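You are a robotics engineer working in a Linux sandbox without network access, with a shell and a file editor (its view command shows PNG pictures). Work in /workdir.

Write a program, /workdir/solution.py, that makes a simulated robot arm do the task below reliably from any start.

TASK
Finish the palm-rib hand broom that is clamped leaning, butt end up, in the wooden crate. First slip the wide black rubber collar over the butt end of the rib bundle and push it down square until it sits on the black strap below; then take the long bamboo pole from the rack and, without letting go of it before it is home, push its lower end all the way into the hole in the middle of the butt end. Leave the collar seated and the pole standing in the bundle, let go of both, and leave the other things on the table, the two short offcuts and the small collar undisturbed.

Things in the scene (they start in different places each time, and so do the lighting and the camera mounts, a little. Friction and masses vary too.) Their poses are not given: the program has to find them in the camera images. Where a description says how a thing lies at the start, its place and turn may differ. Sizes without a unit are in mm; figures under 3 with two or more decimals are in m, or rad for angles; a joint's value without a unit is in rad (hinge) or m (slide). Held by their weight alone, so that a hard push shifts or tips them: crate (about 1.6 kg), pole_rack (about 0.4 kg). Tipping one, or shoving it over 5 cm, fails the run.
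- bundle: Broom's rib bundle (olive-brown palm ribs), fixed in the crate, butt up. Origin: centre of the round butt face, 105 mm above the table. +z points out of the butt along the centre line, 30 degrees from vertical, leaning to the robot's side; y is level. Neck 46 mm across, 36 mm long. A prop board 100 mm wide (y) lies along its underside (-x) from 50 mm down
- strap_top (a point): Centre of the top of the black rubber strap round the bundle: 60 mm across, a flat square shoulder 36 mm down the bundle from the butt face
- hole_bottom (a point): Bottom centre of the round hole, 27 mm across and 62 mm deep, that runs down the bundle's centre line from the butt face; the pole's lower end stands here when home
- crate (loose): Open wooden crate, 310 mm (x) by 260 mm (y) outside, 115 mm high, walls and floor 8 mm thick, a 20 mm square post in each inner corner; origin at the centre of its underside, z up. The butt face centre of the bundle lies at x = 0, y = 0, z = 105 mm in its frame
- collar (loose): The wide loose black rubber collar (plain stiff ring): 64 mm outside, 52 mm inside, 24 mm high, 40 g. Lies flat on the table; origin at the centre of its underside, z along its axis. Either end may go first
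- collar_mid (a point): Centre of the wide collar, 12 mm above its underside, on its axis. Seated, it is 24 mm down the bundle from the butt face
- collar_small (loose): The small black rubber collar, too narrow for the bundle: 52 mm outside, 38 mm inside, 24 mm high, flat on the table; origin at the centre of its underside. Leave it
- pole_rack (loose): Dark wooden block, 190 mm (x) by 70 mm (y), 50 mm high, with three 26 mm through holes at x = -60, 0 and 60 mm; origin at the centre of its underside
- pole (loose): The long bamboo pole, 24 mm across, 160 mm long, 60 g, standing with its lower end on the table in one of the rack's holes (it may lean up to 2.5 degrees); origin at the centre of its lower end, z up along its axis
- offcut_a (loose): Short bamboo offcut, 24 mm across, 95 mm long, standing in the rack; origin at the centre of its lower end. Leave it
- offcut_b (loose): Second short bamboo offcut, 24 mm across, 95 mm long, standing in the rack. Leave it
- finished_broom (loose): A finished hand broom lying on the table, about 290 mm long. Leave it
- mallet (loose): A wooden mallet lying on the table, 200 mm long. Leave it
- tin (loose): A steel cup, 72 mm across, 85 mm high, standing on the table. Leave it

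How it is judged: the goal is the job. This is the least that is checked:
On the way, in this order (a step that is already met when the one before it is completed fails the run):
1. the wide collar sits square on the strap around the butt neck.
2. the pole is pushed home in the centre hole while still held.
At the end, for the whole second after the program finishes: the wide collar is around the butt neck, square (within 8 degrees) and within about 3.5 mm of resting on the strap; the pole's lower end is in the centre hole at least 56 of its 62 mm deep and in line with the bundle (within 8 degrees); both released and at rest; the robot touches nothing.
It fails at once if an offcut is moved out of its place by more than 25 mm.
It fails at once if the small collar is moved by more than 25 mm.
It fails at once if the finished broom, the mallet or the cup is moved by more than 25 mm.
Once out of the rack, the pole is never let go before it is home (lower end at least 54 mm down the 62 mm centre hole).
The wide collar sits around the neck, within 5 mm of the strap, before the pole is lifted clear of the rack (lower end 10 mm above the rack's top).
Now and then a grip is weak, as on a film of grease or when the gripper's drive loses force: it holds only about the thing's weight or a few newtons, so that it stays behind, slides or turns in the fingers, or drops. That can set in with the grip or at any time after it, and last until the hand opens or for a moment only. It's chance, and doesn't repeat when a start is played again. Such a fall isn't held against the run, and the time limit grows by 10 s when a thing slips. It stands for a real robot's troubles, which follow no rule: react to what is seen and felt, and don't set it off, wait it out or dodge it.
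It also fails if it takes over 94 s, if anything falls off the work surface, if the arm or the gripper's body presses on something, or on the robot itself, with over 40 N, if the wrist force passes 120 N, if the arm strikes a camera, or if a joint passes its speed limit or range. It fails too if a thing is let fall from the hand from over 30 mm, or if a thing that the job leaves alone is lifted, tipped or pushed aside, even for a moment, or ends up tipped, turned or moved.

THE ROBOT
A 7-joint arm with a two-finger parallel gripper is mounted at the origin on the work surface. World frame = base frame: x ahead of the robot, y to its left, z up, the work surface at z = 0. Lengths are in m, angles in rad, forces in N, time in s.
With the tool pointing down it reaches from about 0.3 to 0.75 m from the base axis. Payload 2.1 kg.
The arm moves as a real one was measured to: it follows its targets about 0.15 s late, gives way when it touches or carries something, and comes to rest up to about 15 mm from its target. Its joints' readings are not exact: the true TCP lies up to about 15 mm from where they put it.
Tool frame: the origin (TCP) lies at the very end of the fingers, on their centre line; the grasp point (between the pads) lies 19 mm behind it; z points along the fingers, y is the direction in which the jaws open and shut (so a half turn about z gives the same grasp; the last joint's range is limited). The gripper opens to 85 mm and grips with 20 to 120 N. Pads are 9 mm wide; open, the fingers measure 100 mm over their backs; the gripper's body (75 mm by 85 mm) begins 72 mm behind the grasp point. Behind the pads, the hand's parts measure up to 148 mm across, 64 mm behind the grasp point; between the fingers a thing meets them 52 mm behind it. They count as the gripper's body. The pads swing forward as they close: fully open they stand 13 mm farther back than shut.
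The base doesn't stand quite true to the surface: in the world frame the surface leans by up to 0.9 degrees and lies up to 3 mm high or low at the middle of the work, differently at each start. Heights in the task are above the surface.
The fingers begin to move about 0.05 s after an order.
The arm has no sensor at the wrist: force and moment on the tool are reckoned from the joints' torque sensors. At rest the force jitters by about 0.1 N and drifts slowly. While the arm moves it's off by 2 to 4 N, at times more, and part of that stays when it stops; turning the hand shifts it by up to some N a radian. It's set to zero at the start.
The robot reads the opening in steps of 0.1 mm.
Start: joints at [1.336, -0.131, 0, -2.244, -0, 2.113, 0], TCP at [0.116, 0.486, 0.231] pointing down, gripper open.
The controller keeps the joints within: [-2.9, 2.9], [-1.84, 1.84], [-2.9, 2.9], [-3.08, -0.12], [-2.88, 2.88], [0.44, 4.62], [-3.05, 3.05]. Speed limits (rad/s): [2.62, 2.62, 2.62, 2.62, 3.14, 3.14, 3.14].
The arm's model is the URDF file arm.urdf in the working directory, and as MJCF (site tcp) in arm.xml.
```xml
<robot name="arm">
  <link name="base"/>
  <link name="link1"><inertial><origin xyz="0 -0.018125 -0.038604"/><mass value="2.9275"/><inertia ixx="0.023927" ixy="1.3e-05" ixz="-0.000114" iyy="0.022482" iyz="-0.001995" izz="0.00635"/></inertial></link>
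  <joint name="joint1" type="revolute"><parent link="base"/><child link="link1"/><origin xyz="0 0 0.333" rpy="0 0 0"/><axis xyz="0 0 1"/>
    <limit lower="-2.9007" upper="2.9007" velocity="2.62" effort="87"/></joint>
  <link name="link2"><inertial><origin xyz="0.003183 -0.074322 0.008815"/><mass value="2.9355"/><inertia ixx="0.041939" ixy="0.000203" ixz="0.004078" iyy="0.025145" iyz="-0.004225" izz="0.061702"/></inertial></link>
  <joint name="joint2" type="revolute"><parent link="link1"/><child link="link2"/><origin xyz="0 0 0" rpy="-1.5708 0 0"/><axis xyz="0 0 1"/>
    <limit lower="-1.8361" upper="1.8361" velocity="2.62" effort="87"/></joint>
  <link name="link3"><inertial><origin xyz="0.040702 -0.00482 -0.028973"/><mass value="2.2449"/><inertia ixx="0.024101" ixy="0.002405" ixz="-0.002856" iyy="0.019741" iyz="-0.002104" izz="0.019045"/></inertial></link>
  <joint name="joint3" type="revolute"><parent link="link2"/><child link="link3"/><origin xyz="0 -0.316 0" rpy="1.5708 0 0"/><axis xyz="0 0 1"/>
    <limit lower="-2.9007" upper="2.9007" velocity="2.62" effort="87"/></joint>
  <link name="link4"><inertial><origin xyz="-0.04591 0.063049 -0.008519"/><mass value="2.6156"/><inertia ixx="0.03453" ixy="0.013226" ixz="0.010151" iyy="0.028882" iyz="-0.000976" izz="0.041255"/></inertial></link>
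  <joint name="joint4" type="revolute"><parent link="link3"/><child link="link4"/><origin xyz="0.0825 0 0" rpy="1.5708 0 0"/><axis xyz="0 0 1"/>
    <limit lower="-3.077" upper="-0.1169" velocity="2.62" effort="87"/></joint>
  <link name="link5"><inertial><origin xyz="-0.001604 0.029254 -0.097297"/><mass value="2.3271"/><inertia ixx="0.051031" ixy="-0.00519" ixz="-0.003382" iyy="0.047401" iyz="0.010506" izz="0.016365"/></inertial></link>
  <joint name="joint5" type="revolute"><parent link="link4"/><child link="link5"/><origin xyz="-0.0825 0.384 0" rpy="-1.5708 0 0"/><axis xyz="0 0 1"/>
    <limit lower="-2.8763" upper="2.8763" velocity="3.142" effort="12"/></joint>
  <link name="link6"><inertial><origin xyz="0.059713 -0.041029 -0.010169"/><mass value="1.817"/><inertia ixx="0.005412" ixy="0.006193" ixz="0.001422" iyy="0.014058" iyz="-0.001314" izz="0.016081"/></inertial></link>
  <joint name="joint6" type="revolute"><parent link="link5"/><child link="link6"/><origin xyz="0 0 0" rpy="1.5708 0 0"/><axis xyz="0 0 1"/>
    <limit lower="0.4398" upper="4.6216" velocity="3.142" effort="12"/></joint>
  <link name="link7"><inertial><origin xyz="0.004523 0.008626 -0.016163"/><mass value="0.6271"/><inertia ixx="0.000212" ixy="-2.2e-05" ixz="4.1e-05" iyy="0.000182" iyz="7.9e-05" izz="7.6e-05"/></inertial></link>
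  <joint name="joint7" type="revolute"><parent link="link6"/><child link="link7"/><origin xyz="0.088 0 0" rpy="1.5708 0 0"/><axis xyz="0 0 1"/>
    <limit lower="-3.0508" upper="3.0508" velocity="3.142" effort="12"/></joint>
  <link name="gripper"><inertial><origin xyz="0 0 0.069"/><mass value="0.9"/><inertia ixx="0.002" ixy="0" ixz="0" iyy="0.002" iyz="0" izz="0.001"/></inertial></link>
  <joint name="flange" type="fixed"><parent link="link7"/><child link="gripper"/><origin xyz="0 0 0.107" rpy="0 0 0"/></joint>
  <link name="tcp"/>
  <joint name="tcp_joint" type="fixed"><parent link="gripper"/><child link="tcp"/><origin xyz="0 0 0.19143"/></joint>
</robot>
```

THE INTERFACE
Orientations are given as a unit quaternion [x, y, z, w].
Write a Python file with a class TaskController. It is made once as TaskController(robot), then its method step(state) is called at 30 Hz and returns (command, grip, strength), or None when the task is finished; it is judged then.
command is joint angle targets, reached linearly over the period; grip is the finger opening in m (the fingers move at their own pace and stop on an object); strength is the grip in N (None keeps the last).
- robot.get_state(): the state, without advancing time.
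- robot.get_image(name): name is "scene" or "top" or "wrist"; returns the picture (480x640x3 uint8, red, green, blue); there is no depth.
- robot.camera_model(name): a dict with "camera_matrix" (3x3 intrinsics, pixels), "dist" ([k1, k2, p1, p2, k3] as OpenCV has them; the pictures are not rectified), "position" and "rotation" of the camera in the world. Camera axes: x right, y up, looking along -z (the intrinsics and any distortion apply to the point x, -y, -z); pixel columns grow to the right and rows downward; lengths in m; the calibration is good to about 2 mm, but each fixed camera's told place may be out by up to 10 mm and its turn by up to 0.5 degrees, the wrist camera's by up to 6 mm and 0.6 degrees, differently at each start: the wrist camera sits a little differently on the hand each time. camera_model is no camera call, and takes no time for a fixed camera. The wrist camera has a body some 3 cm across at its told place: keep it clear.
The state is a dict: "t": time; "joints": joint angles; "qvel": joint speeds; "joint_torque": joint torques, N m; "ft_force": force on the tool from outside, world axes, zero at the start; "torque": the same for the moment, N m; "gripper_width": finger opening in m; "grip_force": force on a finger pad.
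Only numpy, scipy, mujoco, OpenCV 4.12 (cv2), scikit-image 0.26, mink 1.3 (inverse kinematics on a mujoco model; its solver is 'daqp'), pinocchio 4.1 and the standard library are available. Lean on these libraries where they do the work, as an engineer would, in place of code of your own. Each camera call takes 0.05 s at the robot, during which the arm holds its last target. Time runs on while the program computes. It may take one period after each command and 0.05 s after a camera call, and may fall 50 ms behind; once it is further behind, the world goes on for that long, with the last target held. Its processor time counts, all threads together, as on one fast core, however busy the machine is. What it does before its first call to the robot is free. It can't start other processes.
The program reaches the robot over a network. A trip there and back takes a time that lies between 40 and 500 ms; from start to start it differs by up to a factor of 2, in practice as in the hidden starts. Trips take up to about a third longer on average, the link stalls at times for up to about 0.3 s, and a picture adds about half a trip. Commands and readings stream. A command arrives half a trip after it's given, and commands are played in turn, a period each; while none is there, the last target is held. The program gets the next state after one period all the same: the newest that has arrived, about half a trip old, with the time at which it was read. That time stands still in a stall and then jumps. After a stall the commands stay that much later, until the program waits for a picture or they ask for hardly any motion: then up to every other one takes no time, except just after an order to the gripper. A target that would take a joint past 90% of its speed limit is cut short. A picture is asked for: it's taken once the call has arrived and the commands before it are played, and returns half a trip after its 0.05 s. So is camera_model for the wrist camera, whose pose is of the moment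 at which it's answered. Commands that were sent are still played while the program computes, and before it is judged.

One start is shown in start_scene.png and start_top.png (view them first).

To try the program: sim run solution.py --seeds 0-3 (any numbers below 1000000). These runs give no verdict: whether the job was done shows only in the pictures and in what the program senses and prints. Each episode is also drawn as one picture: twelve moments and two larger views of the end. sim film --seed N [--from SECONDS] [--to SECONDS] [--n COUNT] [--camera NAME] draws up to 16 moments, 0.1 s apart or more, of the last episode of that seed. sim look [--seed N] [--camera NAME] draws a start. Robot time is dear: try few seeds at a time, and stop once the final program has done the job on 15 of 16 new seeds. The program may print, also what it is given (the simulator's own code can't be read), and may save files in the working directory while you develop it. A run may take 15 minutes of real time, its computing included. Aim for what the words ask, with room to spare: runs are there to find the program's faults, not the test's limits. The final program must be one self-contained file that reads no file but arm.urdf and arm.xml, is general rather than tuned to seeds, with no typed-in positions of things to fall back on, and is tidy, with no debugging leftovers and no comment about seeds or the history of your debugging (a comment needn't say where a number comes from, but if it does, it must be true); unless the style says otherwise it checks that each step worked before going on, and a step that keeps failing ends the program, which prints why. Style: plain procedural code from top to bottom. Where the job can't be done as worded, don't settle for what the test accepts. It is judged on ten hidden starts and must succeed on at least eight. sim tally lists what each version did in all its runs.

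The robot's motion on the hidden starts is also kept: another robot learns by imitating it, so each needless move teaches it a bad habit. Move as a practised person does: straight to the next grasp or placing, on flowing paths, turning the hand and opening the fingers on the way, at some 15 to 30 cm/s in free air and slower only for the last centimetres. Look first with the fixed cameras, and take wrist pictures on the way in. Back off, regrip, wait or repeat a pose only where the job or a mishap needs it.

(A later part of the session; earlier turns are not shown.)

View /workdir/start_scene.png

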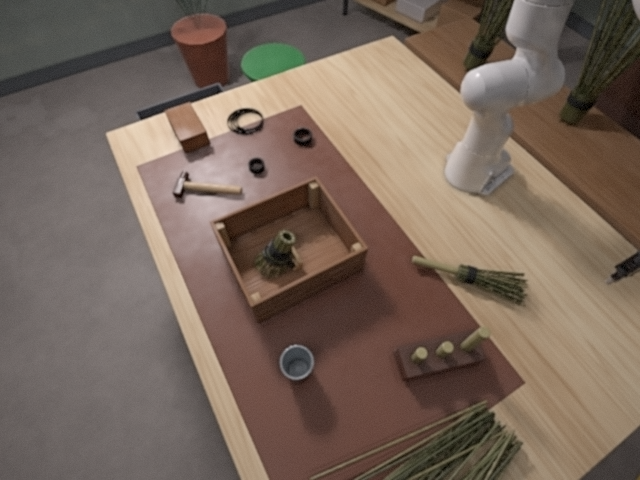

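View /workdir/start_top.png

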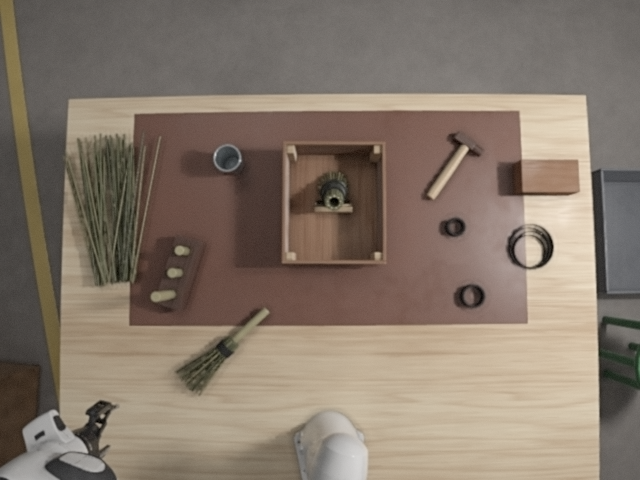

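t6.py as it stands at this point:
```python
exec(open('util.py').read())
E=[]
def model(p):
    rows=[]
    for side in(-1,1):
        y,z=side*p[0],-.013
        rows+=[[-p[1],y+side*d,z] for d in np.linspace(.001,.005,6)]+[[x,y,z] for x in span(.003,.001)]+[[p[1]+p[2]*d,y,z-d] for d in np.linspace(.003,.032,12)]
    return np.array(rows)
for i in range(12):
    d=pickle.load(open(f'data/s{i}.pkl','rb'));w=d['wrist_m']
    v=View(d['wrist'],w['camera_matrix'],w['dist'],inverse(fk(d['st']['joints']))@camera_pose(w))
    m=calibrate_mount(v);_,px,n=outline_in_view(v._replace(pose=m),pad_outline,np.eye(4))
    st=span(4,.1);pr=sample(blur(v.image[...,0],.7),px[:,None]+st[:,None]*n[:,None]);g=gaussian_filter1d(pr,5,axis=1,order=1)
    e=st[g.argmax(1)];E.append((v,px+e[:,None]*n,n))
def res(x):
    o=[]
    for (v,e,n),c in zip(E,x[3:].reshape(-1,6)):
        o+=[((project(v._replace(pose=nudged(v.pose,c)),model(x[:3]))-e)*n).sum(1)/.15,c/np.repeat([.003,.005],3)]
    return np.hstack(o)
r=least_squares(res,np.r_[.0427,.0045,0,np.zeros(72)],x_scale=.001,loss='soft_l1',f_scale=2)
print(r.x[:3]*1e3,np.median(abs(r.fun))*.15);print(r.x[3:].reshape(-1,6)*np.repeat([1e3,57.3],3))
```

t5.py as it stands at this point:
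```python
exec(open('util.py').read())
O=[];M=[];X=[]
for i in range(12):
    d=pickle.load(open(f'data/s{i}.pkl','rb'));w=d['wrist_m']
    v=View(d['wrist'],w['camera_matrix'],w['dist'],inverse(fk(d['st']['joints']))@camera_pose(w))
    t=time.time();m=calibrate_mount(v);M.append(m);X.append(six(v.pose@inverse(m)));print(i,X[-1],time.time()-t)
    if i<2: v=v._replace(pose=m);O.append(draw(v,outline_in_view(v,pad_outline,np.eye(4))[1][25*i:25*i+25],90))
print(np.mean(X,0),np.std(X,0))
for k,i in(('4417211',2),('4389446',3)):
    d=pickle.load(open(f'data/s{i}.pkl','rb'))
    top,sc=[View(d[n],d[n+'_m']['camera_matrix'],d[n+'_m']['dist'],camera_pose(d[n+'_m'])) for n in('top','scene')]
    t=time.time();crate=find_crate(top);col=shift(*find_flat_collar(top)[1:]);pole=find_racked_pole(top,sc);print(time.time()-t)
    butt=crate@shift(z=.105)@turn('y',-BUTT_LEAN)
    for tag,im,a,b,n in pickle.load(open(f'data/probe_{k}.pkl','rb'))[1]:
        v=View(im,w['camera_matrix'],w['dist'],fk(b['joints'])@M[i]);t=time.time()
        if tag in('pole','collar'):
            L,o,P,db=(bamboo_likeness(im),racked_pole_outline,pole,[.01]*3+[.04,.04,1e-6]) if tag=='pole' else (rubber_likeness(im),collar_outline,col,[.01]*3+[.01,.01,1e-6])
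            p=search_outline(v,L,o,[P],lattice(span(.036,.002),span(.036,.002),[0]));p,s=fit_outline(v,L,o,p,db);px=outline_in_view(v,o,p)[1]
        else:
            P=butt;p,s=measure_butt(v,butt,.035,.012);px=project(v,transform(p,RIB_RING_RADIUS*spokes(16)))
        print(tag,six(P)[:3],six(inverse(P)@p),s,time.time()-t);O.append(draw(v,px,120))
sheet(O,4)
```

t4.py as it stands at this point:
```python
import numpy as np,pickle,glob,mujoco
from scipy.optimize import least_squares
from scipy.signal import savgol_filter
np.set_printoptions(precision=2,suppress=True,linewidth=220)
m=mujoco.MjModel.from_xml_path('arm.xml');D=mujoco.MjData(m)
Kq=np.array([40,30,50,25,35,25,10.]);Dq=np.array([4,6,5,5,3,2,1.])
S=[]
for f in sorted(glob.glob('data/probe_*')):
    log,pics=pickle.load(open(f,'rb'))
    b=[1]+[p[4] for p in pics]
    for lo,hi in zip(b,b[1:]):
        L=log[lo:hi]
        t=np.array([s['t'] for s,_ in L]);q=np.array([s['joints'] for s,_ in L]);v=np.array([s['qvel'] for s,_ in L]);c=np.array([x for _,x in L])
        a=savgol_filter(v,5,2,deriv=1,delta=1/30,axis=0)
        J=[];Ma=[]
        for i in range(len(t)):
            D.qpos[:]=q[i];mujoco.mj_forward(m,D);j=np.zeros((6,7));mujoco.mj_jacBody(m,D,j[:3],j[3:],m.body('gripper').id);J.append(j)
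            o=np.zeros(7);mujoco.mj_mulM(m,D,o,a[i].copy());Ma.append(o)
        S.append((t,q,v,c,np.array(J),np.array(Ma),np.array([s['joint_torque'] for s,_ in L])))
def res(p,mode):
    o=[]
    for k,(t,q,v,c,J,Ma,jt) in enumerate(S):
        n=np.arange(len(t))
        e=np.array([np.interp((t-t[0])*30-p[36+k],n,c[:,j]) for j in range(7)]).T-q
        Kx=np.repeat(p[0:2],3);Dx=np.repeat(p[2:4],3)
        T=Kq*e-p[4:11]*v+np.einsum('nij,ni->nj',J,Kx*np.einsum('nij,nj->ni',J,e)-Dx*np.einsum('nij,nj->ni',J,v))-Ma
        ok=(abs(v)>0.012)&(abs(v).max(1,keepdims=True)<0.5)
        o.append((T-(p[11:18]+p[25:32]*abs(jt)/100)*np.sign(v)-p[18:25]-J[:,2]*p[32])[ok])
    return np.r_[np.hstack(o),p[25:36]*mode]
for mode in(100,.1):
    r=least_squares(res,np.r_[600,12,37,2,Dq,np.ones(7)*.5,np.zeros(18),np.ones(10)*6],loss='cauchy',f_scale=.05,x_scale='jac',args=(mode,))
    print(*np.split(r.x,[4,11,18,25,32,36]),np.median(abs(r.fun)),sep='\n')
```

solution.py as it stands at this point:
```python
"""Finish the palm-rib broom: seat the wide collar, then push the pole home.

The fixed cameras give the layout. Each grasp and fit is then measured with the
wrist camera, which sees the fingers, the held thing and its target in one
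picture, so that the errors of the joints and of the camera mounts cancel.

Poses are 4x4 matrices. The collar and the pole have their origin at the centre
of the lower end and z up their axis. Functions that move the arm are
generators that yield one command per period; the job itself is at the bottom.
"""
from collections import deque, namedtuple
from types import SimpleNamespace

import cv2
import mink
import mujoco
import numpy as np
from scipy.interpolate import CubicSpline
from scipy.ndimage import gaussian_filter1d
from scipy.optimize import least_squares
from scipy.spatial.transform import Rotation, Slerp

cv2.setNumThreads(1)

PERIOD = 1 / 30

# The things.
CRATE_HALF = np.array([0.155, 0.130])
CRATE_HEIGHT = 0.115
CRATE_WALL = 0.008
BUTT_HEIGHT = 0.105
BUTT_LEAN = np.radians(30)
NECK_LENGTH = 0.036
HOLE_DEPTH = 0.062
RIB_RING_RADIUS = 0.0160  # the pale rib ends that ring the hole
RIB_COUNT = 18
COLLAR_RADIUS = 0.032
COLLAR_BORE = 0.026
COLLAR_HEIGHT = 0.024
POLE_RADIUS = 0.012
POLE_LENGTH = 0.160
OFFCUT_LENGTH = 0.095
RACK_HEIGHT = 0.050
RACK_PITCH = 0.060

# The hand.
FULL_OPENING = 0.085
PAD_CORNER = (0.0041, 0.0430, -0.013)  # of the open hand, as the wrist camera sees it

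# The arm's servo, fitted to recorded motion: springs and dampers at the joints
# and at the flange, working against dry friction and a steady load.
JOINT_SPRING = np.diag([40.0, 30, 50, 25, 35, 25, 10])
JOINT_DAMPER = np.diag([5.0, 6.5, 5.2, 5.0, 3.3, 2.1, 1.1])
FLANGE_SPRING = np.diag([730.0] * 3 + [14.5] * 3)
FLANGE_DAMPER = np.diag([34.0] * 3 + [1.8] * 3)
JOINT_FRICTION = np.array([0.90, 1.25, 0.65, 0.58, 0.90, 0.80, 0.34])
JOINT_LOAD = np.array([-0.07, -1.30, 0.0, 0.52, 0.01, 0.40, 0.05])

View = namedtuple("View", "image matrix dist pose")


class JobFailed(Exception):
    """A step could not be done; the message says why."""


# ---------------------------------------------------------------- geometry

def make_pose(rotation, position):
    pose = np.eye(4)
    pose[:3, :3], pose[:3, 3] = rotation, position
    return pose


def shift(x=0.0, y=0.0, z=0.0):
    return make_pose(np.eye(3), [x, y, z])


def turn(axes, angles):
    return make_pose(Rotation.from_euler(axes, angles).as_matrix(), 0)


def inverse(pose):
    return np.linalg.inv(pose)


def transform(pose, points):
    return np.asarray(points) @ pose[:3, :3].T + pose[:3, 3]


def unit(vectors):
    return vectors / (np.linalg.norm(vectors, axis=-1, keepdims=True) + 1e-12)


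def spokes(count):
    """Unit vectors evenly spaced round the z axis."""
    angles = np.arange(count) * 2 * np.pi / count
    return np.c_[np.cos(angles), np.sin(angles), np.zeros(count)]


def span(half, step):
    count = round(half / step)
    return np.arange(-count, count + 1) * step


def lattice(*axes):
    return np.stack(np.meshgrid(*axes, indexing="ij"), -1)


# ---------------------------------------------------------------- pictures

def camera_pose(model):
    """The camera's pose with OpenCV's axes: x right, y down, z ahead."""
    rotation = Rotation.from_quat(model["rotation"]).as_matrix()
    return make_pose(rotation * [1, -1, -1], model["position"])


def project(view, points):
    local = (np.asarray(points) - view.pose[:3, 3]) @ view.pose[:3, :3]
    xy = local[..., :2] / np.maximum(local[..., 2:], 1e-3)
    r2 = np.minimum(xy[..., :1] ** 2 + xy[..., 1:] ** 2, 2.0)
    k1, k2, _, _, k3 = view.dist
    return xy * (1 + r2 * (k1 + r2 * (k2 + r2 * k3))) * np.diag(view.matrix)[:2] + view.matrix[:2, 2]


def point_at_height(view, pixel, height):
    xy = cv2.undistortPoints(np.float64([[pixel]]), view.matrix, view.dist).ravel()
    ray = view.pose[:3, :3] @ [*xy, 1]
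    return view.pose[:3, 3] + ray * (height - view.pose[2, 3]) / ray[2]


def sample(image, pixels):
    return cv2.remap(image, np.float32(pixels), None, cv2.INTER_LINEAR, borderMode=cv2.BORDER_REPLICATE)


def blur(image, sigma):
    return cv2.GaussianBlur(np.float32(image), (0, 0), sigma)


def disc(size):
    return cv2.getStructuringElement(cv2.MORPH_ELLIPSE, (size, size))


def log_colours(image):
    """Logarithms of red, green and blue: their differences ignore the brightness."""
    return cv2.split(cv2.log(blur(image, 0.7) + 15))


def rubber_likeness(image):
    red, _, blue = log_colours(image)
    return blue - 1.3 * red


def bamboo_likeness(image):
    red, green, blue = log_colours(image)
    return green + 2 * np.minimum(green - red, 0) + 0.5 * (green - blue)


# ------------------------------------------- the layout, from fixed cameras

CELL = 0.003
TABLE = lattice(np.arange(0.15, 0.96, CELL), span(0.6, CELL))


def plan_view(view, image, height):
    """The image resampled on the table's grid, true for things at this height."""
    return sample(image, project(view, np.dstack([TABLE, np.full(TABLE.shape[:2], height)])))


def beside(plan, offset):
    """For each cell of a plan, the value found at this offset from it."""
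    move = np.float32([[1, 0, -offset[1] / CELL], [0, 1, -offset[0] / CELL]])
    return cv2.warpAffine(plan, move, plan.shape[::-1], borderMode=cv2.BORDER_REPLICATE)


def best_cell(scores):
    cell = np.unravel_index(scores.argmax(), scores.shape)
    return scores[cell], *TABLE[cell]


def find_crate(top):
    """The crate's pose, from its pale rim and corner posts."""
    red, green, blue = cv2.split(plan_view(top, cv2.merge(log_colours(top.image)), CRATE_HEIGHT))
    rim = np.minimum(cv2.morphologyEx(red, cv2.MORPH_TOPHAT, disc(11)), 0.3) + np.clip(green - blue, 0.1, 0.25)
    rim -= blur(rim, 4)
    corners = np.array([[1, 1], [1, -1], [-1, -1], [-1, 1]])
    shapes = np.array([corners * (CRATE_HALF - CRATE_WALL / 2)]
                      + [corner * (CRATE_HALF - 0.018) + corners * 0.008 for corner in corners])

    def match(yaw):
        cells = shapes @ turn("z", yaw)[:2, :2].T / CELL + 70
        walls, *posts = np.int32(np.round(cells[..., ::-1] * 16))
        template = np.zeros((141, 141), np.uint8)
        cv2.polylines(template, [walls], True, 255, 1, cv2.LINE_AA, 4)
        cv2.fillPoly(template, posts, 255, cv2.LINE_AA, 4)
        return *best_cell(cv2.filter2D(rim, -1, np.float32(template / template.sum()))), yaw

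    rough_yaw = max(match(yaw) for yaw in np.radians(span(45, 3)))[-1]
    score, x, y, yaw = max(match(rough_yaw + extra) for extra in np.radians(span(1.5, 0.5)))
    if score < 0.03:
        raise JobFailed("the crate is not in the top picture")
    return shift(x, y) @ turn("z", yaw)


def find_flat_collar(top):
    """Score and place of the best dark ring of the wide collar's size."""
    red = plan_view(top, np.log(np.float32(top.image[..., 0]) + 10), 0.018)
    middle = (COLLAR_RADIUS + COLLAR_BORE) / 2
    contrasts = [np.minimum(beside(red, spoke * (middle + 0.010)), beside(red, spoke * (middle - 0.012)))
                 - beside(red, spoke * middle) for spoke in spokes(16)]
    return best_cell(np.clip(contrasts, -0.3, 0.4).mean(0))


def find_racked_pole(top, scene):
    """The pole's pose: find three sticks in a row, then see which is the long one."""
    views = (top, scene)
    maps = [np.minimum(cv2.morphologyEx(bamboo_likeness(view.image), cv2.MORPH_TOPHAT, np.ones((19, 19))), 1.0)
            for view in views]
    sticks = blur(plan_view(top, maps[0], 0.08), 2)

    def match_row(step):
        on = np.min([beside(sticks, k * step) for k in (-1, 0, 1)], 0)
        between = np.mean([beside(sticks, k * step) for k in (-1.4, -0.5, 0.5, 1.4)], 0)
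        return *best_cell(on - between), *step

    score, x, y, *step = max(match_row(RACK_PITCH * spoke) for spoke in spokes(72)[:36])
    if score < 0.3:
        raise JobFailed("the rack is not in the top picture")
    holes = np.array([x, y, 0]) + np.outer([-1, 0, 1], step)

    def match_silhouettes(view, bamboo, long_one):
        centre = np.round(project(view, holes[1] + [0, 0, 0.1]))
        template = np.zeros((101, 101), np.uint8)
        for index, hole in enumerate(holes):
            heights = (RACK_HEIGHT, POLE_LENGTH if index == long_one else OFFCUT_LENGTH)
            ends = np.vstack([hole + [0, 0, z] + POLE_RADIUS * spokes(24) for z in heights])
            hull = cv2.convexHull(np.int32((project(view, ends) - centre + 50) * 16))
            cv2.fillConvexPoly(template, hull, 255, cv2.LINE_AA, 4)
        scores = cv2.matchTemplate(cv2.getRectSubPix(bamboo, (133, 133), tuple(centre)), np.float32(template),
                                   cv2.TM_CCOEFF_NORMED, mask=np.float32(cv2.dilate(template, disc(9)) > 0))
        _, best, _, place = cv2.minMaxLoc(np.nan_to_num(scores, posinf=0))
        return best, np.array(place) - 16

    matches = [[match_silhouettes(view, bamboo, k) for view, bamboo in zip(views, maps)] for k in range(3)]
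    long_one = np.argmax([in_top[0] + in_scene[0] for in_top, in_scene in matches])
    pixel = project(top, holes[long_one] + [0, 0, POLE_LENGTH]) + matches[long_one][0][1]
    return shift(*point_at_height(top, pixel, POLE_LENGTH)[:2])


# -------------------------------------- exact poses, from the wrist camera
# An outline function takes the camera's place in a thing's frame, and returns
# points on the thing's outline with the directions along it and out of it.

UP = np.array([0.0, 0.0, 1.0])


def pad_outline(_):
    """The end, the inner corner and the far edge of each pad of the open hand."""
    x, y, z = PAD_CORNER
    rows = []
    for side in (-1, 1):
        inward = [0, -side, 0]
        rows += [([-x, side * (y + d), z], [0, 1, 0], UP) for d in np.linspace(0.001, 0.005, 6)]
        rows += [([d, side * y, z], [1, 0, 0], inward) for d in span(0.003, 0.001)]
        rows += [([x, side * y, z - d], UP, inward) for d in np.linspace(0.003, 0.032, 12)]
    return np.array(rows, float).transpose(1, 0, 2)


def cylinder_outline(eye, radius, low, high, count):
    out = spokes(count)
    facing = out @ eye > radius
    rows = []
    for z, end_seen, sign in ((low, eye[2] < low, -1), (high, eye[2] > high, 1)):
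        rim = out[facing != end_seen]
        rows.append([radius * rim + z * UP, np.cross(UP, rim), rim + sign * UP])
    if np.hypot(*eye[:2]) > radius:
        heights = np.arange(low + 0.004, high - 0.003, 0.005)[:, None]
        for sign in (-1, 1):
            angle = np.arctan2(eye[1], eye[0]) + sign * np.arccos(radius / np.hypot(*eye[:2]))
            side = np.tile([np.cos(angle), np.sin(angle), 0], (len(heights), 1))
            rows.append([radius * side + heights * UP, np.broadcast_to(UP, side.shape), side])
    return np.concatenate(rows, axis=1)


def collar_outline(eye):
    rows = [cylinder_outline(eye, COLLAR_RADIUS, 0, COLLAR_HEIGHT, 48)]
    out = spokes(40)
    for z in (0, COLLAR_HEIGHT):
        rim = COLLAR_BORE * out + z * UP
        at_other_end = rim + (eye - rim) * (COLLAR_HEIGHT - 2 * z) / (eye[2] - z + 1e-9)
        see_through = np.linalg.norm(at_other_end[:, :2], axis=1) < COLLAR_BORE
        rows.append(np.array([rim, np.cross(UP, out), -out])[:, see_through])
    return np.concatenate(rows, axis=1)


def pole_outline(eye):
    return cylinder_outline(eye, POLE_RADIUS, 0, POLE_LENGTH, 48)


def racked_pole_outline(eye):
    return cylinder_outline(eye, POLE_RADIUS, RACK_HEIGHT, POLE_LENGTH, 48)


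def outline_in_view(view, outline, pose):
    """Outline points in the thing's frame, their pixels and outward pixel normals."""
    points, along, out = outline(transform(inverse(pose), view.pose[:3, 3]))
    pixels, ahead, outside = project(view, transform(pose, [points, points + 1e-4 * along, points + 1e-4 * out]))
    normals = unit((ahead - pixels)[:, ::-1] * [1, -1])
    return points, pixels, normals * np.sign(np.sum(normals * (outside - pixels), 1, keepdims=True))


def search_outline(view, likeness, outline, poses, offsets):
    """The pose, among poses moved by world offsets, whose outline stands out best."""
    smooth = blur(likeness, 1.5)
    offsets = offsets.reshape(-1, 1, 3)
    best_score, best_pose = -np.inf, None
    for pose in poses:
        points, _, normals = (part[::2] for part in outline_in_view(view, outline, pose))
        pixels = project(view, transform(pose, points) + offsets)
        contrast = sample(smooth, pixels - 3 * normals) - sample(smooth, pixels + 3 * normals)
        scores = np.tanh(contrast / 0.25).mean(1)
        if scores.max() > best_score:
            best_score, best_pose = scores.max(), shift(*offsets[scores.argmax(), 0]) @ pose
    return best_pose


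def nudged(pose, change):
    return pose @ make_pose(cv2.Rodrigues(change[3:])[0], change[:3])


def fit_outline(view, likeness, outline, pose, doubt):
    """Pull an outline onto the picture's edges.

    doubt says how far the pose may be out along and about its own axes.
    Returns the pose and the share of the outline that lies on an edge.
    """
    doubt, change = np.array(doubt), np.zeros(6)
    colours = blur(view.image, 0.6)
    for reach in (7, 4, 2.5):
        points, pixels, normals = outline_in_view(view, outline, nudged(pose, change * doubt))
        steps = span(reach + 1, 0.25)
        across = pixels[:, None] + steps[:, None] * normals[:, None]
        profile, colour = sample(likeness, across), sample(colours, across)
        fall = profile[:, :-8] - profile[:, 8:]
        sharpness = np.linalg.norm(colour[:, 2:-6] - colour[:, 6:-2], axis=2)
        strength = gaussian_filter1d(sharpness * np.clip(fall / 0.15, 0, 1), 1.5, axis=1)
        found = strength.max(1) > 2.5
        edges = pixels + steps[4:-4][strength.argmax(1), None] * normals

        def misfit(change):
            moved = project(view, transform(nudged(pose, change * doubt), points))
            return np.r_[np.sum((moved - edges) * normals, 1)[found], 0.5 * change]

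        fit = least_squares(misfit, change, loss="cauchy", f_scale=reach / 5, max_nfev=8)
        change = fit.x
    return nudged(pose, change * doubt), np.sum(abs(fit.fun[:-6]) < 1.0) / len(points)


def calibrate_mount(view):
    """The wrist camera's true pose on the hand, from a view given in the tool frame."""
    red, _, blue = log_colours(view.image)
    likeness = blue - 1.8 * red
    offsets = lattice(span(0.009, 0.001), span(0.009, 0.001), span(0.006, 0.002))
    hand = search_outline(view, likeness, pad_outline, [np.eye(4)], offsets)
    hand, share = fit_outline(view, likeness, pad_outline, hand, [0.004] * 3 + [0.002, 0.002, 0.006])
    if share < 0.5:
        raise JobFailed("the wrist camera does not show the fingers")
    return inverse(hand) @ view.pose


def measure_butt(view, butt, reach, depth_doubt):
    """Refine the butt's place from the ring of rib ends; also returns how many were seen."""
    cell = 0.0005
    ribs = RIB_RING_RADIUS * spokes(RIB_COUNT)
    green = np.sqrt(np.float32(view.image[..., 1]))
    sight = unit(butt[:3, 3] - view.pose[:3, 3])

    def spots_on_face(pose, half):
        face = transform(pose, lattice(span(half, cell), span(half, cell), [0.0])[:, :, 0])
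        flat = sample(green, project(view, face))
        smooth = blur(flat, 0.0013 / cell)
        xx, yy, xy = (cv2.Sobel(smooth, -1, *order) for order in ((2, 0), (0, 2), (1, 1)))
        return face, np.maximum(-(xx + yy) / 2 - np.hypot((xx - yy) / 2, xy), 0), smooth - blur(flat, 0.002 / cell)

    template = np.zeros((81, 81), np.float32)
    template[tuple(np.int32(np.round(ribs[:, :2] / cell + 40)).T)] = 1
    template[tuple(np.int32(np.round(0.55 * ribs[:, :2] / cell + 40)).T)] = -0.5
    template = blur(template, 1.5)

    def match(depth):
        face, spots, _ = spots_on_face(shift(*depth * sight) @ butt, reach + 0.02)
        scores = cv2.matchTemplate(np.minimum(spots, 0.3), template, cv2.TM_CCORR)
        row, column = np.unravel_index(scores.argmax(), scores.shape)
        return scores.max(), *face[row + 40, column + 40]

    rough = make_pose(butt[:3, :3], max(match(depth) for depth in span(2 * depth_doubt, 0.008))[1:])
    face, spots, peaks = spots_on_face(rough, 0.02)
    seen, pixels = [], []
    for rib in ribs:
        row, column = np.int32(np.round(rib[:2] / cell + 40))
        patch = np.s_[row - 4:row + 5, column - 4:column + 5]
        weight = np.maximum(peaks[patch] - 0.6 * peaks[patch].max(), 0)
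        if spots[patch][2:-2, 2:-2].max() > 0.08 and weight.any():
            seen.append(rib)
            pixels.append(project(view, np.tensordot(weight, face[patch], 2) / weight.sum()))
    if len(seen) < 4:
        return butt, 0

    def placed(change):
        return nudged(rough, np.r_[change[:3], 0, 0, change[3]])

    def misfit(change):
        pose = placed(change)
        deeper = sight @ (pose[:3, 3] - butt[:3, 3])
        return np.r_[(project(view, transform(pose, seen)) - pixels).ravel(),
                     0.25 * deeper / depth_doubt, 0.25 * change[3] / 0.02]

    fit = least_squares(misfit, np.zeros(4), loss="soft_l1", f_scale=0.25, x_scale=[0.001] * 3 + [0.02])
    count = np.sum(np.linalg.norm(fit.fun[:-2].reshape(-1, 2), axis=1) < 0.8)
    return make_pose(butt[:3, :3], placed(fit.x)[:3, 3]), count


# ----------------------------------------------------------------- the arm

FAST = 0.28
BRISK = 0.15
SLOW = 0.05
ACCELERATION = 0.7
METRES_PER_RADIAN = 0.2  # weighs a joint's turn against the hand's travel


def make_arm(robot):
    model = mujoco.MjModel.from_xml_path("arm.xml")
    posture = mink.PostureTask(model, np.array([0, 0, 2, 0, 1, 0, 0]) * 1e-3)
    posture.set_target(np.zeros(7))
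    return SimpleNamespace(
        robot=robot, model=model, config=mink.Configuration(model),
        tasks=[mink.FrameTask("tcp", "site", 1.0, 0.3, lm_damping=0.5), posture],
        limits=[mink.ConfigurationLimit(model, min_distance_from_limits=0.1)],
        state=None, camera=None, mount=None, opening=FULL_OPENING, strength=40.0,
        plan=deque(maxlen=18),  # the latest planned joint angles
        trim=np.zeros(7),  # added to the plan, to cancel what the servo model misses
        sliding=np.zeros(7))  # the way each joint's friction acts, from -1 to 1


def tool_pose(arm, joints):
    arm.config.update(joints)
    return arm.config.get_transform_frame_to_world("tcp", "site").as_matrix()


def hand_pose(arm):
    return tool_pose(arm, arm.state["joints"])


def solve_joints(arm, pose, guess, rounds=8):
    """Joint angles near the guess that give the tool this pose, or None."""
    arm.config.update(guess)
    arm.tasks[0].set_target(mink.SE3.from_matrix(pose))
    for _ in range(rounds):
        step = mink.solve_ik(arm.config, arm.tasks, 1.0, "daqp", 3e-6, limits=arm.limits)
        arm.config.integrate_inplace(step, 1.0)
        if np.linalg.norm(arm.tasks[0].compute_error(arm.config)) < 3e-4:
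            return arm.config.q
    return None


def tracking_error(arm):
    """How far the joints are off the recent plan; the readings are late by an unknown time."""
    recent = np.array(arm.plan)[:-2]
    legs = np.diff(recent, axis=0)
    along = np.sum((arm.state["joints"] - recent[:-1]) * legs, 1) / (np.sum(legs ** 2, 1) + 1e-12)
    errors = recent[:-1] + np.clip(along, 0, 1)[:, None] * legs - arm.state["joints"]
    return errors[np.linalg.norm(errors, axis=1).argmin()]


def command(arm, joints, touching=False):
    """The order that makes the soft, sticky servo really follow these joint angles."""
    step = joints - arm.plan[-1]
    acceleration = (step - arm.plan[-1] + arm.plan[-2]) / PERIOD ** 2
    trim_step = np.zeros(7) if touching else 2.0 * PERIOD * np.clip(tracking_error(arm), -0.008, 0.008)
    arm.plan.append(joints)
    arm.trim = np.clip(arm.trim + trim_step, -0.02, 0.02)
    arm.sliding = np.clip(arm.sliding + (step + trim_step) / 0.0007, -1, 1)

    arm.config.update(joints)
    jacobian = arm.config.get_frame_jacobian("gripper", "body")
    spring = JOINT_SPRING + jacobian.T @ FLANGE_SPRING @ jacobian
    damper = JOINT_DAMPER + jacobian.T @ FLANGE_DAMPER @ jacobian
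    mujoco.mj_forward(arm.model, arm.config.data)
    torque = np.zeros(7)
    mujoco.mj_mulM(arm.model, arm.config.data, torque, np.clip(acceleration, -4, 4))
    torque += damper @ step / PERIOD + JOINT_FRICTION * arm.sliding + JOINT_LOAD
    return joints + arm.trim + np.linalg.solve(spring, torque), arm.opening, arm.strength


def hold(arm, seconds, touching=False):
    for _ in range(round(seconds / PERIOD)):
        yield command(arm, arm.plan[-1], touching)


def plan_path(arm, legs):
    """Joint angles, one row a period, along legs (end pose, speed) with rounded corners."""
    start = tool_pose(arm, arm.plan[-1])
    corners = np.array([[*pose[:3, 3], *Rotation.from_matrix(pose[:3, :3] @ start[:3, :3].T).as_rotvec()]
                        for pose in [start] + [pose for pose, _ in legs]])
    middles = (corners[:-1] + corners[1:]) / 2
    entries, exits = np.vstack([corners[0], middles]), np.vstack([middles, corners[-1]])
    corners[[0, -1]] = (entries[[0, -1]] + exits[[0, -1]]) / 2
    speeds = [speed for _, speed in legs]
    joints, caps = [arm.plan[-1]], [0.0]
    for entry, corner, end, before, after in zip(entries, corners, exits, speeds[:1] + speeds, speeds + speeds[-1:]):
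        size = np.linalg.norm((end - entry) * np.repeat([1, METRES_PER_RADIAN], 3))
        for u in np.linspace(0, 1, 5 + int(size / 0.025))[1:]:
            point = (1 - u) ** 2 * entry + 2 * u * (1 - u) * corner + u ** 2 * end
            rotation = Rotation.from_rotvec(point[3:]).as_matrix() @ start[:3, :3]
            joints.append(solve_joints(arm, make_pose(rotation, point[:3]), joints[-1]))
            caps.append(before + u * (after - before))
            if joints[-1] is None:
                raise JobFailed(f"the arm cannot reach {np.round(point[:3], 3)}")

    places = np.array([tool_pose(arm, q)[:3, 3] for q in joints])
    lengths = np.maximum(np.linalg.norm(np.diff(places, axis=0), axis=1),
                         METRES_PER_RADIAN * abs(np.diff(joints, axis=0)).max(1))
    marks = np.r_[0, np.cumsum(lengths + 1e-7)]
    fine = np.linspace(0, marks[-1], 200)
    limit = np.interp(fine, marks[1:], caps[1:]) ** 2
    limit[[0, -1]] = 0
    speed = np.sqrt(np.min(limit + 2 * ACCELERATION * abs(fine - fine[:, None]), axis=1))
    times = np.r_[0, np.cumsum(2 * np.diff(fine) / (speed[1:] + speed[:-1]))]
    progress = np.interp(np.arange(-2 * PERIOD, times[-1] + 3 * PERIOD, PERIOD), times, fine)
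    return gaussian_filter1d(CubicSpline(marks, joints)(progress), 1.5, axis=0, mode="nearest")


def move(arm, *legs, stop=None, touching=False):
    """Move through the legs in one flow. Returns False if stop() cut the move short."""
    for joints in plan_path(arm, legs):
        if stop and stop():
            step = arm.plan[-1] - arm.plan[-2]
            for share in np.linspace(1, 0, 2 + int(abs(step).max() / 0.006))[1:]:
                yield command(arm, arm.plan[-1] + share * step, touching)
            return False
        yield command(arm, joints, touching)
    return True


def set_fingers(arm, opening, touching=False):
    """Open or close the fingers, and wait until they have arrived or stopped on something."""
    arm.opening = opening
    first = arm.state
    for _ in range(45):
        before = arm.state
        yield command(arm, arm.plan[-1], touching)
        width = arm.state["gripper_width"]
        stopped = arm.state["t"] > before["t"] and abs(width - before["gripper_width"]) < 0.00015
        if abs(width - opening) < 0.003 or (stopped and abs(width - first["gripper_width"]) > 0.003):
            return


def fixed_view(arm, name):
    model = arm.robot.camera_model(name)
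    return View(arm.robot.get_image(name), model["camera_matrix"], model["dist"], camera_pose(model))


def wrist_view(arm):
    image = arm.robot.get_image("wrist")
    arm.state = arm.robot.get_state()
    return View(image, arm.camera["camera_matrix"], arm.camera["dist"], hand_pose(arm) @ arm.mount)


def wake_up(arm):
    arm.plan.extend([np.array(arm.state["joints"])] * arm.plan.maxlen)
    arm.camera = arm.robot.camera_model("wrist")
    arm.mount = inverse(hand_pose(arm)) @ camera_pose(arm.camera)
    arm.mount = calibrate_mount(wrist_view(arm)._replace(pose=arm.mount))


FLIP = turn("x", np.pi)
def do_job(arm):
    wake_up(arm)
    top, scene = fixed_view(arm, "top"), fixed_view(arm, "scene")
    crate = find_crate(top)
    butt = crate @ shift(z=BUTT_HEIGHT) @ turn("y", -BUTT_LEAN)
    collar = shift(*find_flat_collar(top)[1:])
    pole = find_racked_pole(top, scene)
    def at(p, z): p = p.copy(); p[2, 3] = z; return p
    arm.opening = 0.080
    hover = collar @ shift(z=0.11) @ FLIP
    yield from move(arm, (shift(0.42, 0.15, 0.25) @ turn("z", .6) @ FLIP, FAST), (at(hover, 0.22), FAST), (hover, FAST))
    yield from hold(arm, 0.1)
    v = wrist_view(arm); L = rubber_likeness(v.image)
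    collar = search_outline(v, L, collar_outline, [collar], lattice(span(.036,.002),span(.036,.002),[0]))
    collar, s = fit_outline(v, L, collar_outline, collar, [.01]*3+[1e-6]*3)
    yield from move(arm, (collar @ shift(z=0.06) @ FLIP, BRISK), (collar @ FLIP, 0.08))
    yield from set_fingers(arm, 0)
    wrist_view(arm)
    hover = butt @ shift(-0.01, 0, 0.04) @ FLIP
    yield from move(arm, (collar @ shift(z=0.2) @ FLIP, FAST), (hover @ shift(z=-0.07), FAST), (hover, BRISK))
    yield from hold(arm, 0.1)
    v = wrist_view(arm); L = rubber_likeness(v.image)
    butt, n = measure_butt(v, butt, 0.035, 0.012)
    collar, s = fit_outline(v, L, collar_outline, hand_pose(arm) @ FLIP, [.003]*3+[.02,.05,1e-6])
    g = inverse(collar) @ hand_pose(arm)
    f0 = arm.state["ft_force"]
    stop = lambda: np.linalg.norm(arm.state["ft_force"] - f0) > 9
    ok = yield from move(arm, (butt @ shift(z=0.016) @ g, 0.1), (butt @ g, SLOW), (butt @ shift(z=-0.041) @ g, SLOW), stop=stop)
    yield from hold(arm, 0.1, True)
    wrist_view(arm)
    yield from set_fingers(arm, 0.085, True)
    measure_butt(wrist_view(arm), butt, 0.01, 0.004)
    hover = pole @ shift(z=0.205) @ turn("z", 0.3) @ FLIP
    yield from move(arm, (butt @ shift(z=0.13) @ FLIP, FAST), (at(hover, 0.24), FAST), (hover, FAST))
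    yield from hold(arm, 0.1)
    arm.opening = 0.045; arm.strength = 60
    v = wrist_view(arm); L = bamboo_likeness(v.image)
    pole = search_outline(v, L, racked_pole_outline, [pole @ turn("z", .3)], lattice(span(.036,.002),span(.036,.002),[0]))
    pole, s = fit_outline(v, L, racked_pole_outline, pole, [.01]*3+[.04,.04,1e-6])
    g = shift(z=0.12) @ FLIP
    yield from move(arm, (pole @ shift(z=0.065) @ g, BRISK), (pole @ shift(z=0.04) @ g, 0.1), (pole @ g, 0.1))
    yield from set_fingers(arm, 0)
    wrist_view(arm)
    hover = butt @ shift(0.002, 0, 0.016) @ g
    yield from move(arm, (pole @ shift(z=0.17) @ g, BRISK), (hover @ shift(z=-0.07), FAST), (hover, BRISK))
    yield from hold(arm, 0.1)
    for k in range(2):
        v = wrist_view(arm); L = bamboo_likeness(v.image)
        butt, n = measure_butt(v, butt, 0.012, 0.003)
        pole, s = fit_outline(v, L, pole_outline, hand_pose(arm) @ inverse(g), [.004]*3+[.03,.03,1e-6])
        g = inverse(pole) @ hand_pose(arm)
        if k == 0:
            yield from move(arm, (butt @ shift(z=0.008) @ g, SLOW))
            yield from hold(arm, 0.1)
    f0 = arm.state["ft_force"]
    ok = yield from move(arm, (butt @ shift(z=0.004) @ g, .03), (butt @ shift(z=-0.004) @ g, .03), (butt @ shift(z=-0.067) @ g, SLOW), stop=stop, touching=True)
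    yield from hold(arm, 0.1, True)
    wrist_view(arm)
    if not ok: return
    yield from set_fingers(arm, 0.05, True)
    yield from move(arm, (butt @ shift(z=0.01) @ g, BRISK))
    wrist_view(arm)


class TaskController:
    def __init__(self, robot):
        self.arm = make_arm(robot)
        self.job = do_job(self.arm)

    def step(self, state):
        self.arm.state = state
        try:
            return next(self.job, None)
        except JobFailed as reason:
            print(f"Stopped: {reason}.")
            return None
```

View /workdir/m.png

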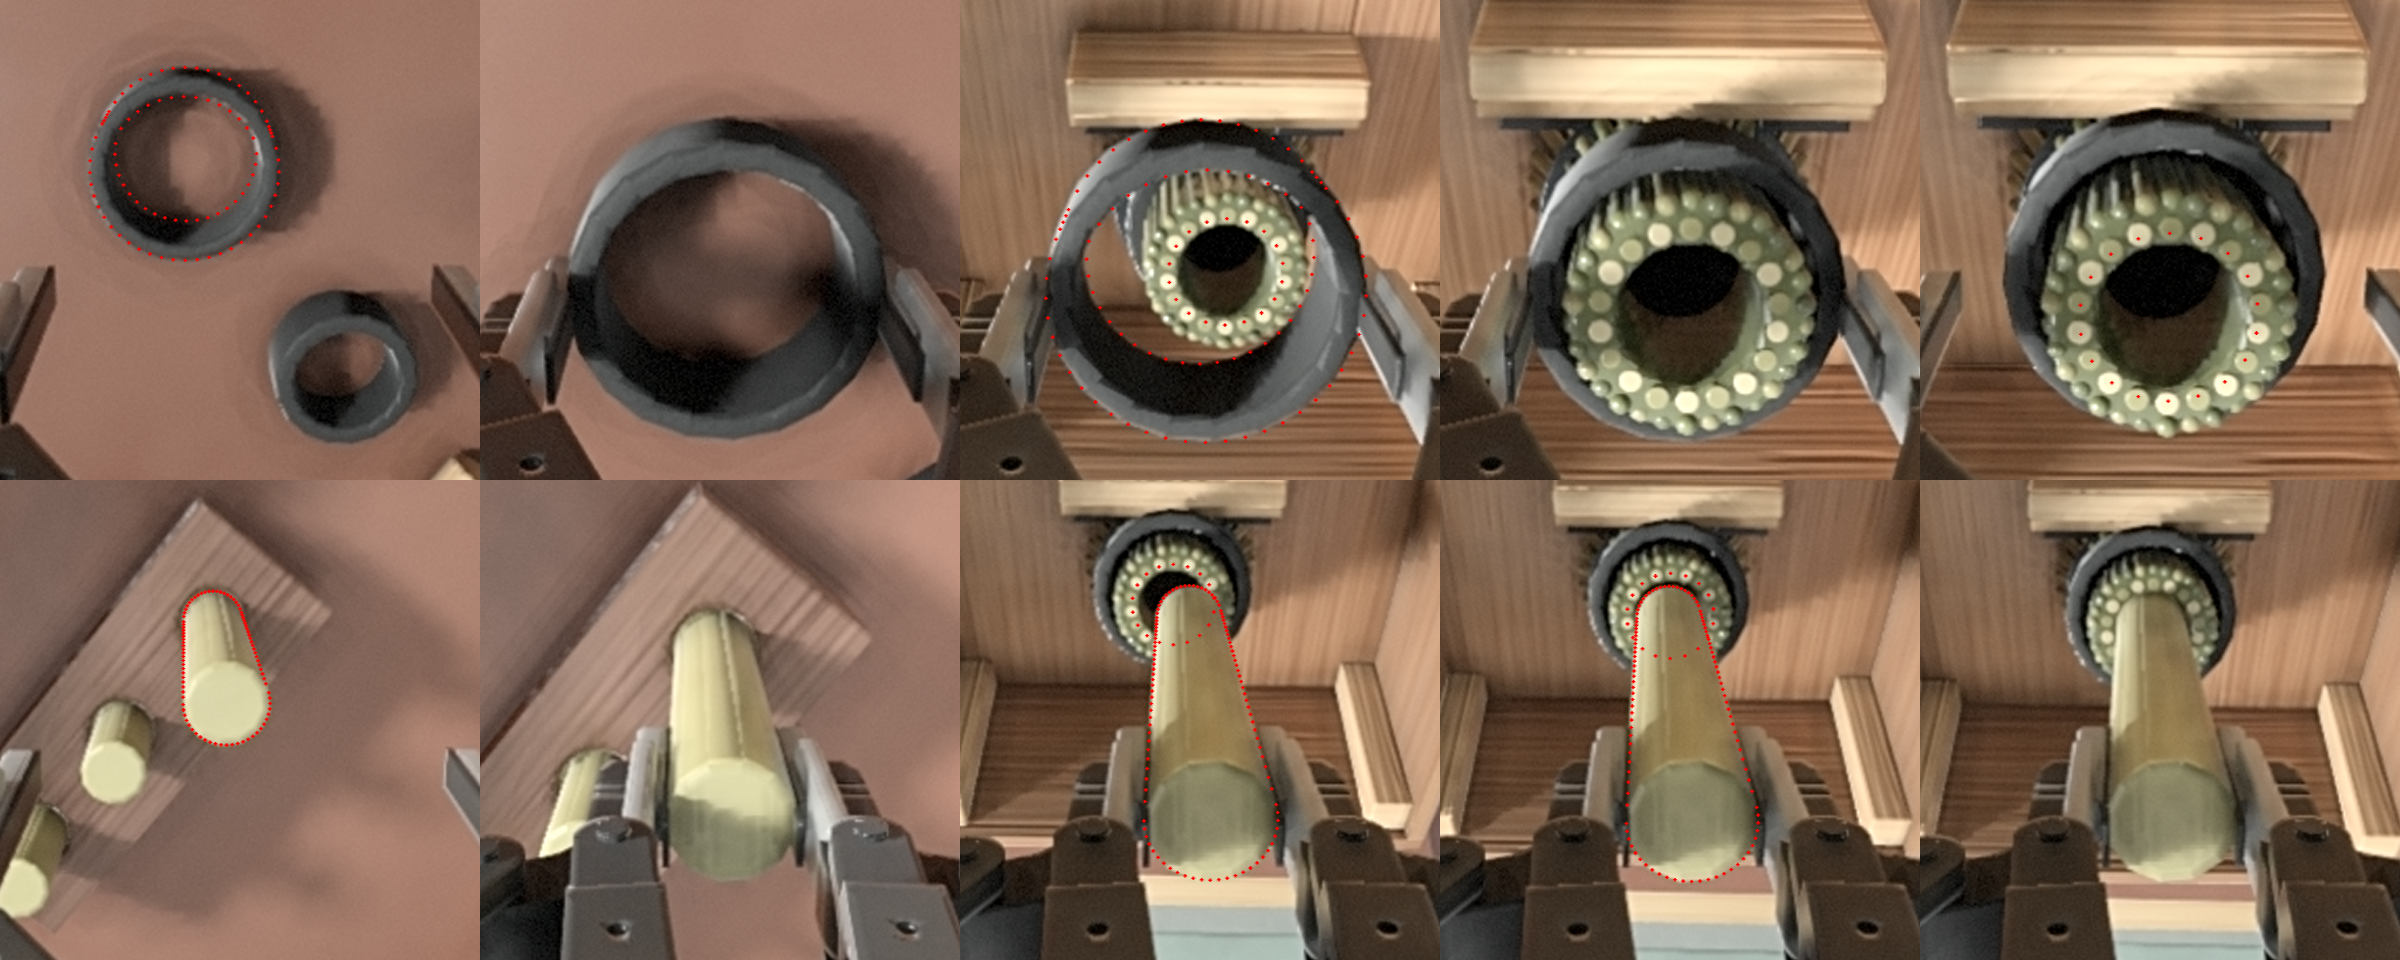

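```bash
cd /workdir; cat > t7.py <<'E'
exec(open('util.py').read())
obs=[]
def dots(v,b):
    g=np.sqrt(np.float32(v.image[...,1]));o={}
    for k,rib in enumerate(RIB_RING_RADIUS*spokes(18)):
        P=transform(b,rib+lattice(span(.006,.0001),span(.006,.0001),[0.])[:,:,0]);px=project(v,P);f=sample(g,px);d=(blur(f,13)-blur(f,20))[45:76,45:76]
        i,j=np.unravel_index(d.argmax(),d.shape);o[k]=px[45+i,45+j]
    obs.append((v,b,np.array(list(o.values()))))
for k,i in(('4417211',2),('4389446',3)):
    d=pickle.load(open(f'data/s{i}.pkl','rb'));w=d['wrist_m']
    M=calibrate_mount(View(d['wrist'],w['camera_matrix'],w['dist'],inverse(fk(d['st']['joints']))@camera_pose(w)))
    butt=find_crate(View(d['top'],d['top_m']['camera_matrix'],d['top_m']['dist'],camera_pose(d['top_m'])))@shift(z=.105)@turn('y',-BUTT_LEAN)
    for tag,im,a,b,n in pickle.load(open(f'data/probe_{k}.pkl','rb'))[1][1:4]:
        v=View(im,w['camera_matrix'],w['dist'],fk(b['joints'])@M);p=measure_butt(v,butt,.035,.012)[0];dots(v,p);print(tag,six(inverse(butt)@p),b['joints'])
L=pickle.load(open('data/r3.pkl','rb'));c=0
for n,i,e in L['ev']:
    if n=='wrist_view':v=View(*e[0]);print(e[2]['joints'])
    if n=='measure_butt' and c<2: dots(v,e[1][0]);c+=1
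for v,b,px in obs:
    r=least_squares(lambda c:(project(v,transform(nudged(b,np.r_[c[:3],0,0,c[3]]),.016*spokes(18)))-px).ravel(),np.zeros(4),x_scale=.001)
    s=np.linalg.norm(v.pose[:3,3]-b[:3,3])/.384
    print('%.2f'%s,(r.fun.reshape(-1,2)[:,1]*s).round(1),np.std(r.fun[::2]*s).round(2),np.degrees(r.x[3]).round(1))
def res(x): return np.hstack([(project(v,transform(nudged(b,np.r_[c[:3],0,0,c[3]]),.016*spokes(18)+np.outer(x[:18],UP)))-px).ravel() for (v,b,px),c in zip(obs,x[18:].reshape(-1,4))]+[x[:18]*100])
r=least_squares(res,np.zeros(18+4*len(obs)),x_scale=.001,loss='soft_l1',f_scale=.3);print(r.x[:18]*1e3,np.std(r.fun),r.x[18:].reshape(-1,4)*1e3)
E
python3 t7.py
cat > t4b.py <<'E'
import sys
s=open('t4.py').read()
s=s.replace("sorted(glob.glob('data/probe_*'))","['data/r%s.pkl'%a for a in sys.argv[1:]]").replace("log,pics=pickle.load(open(f,'rb'))","Z=pickle.load(open(f,'rb'));log=[(x[0],x[2][0]) for x in Z['steps']]").replace("[p[4] for p in pics]","[i for n,i,e in Z['ev'] if n=='wrist_view' and i]").replace("L=log[lo:hi]","L=log[lo+1:hi]\n        if len(L)<35: continue").replace("np.ones(10)*6","np.ones(len(S))*6").replace("<0.5","<0.8").replace("(100,.1)","(100,)")
exec(s)
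E
python3 t4b.py 3
```

```text
far [ 3.71 -1.53  4.97  0.   -0.    0.  ] [ 0.05 -0.5  -0.01 -2.8  -0.27  2.77  0.42]
near [ 0.78  0.88  5.21  0.   -0.    0.  ] [-0.06 -0.18 -0.   -2.74 -0.63  3.03  0.71]
far2 [ 3.45 -0.77  5.35  0.   -0.    0.  ] [ 0.02 -0.5  -0.   -2.81 -0.32  2.82  0.47]
far [12.12  3.03 -1.96  0.    0.   -0.  ] [ 0.03 -0.64 -0.01 -2.91  0.    2.76 -0.02]
near [10.19  6.02  0.4   0.    0.   -0.  ] [ 0.02 -0.28 -0.   -2.87  0.06  3.1  -0.07]
far2 [11.93  3.46 -1.77  0.    0.   -0.  ] [ 0.02 -0.63 -0.   -2.92  0.06  2.82 -0.07]
[ 1.34 -0.13 -0.   -2.24  0.    2.11  0.  ]
[-0.6   0.45 -0.02 -1.78  0.01  2.23 -0.62]
[-0.62  0.67 -0.01 -1.74  0.01  2.41 -0.63]
[ 0.08 -0.18 -0.05 -2.87  0.09  3.21 -0.1 ]
[-0.01  0.12  0.07 -2.65  0.18  3.24 -0.15]
[-0.01  0.13  0.07 -2.64  0.18  3.24 -0.15]
[ 0.48  0.2   0.01 -1.91 -0.    2.1   0.2 ]
[ 0.5   0.29 -0.   -2.   -0.04  2.32  0.22]
[ 0.07 -0.56 -0.05 -2.89 -0.07  2.85  0.04]
[ 0.03 -0.53 -0.   -2.87 -0.01  2.85 -0.01]
[ 0.02 -0.46  0.   -2.88  0.    2.94 -0.02]
0.84 [-0.1 -0.1 -0.3  0.1  0.4 -0.9  0.2 -0.3  0.1  0.   0.2 -0.1  0.4  0.2  0.1  0.1 -0.  -0.1] 0.31 -1.3
0.63 [-0.2 -0.2 -0.5  0.3  0.4 -1.   0.3 -0.2  0.2  0.1  0.2 -0.   0.4  0.3  0.2  0.1 -0.  -0.3] 0.39 -1.1
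0.83 [-0.1 -0.1 -0.2  0.   0.4 -1.   0.3 -0.2  0.2 -0.   0.2 -0.1  0.4  0.2  0.1  0.  -0.  -0.2] 0.38 -1.3
0.86 [-0.2 -0.2 -0.4  0.   0.4 -1.1  0.5 -0.2  0.3 -0.1  0.3 -0.   0.2  0.3  0.1  0.1 -0.  -0.2] 0.44 -1.0
0.64 [-0.1 -0.2 -0.4 -0.   0.3 -0.9  0.4  0.1  0.1  0.1  0.2 -0.1  0.3  0.2  0.1  0.2 -0.1 -0.3] 0.44 -1.0
0.85 [-0.3 -0.2 -0.5 -0.1  1.7 -1.2  0.3  0.   0.2 -0.3  0.2 -0.1  0.2  0.2  0.1  0.  -0.1 -0.4] 0.33 -0.8
0.59 [-0.3 -0.3 -0.6 -0.3  0.2 -0.2  0.3 -0.   0.2  0.2  0.2 -0.   0.4  0.2  0.2  0.2 -0.  -0.3] 0.45 -0.7
0.38 [-0.1 -0.1 -0.4 -0.2  0.2 -0.4  0.5  0.2  0.3 -0.1  0.2 -0.3  0.3  0.2  0.1  0.  -0.  -0.4] 0.4 -1.1
[ 0.69  0.64  1.41  0.62 -0.43  1.22 -1.3  -0.57 -0.8  -0.17 -0.91  0.34 -1.08 -0.6  -0.24 -0.06  0.29  1.  ] 0.49783027403031693 [[  0.63   0.06  -2.13 -20.31]
 [  0.65   0.09  -1.63 -19.58]
 [  0.54   0.04  -2.09 -19.63]
 [  0.61   0.07  -2.19 -17.  ]
 [  1.15   0.18  -3.   -17.56]
 [  1.06   0.08  -3.88 -17.07]
 [  1.29   0.21  -2.79 -14.28]
 [  0.76   0.09  -1.77 -17.85]]
[730.8   12.14  31.53   1.63]
[5.37 6.73 7.29 5.5  3.69 2.53 1.18]
[1.   1.28 0.5  0.73 0.83 0.78 0.33]
[-0.09 -1.24  0.01  0.36  0.05  0.05  0.01]
[-0.  0.  0. -0. -0.  0. -0.]
[-0. -0.  0. -0.]
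[ 8.34  9.9   8.4   8.19 13.38  8.67  8.76  7.26]
0.09205524986083441
```

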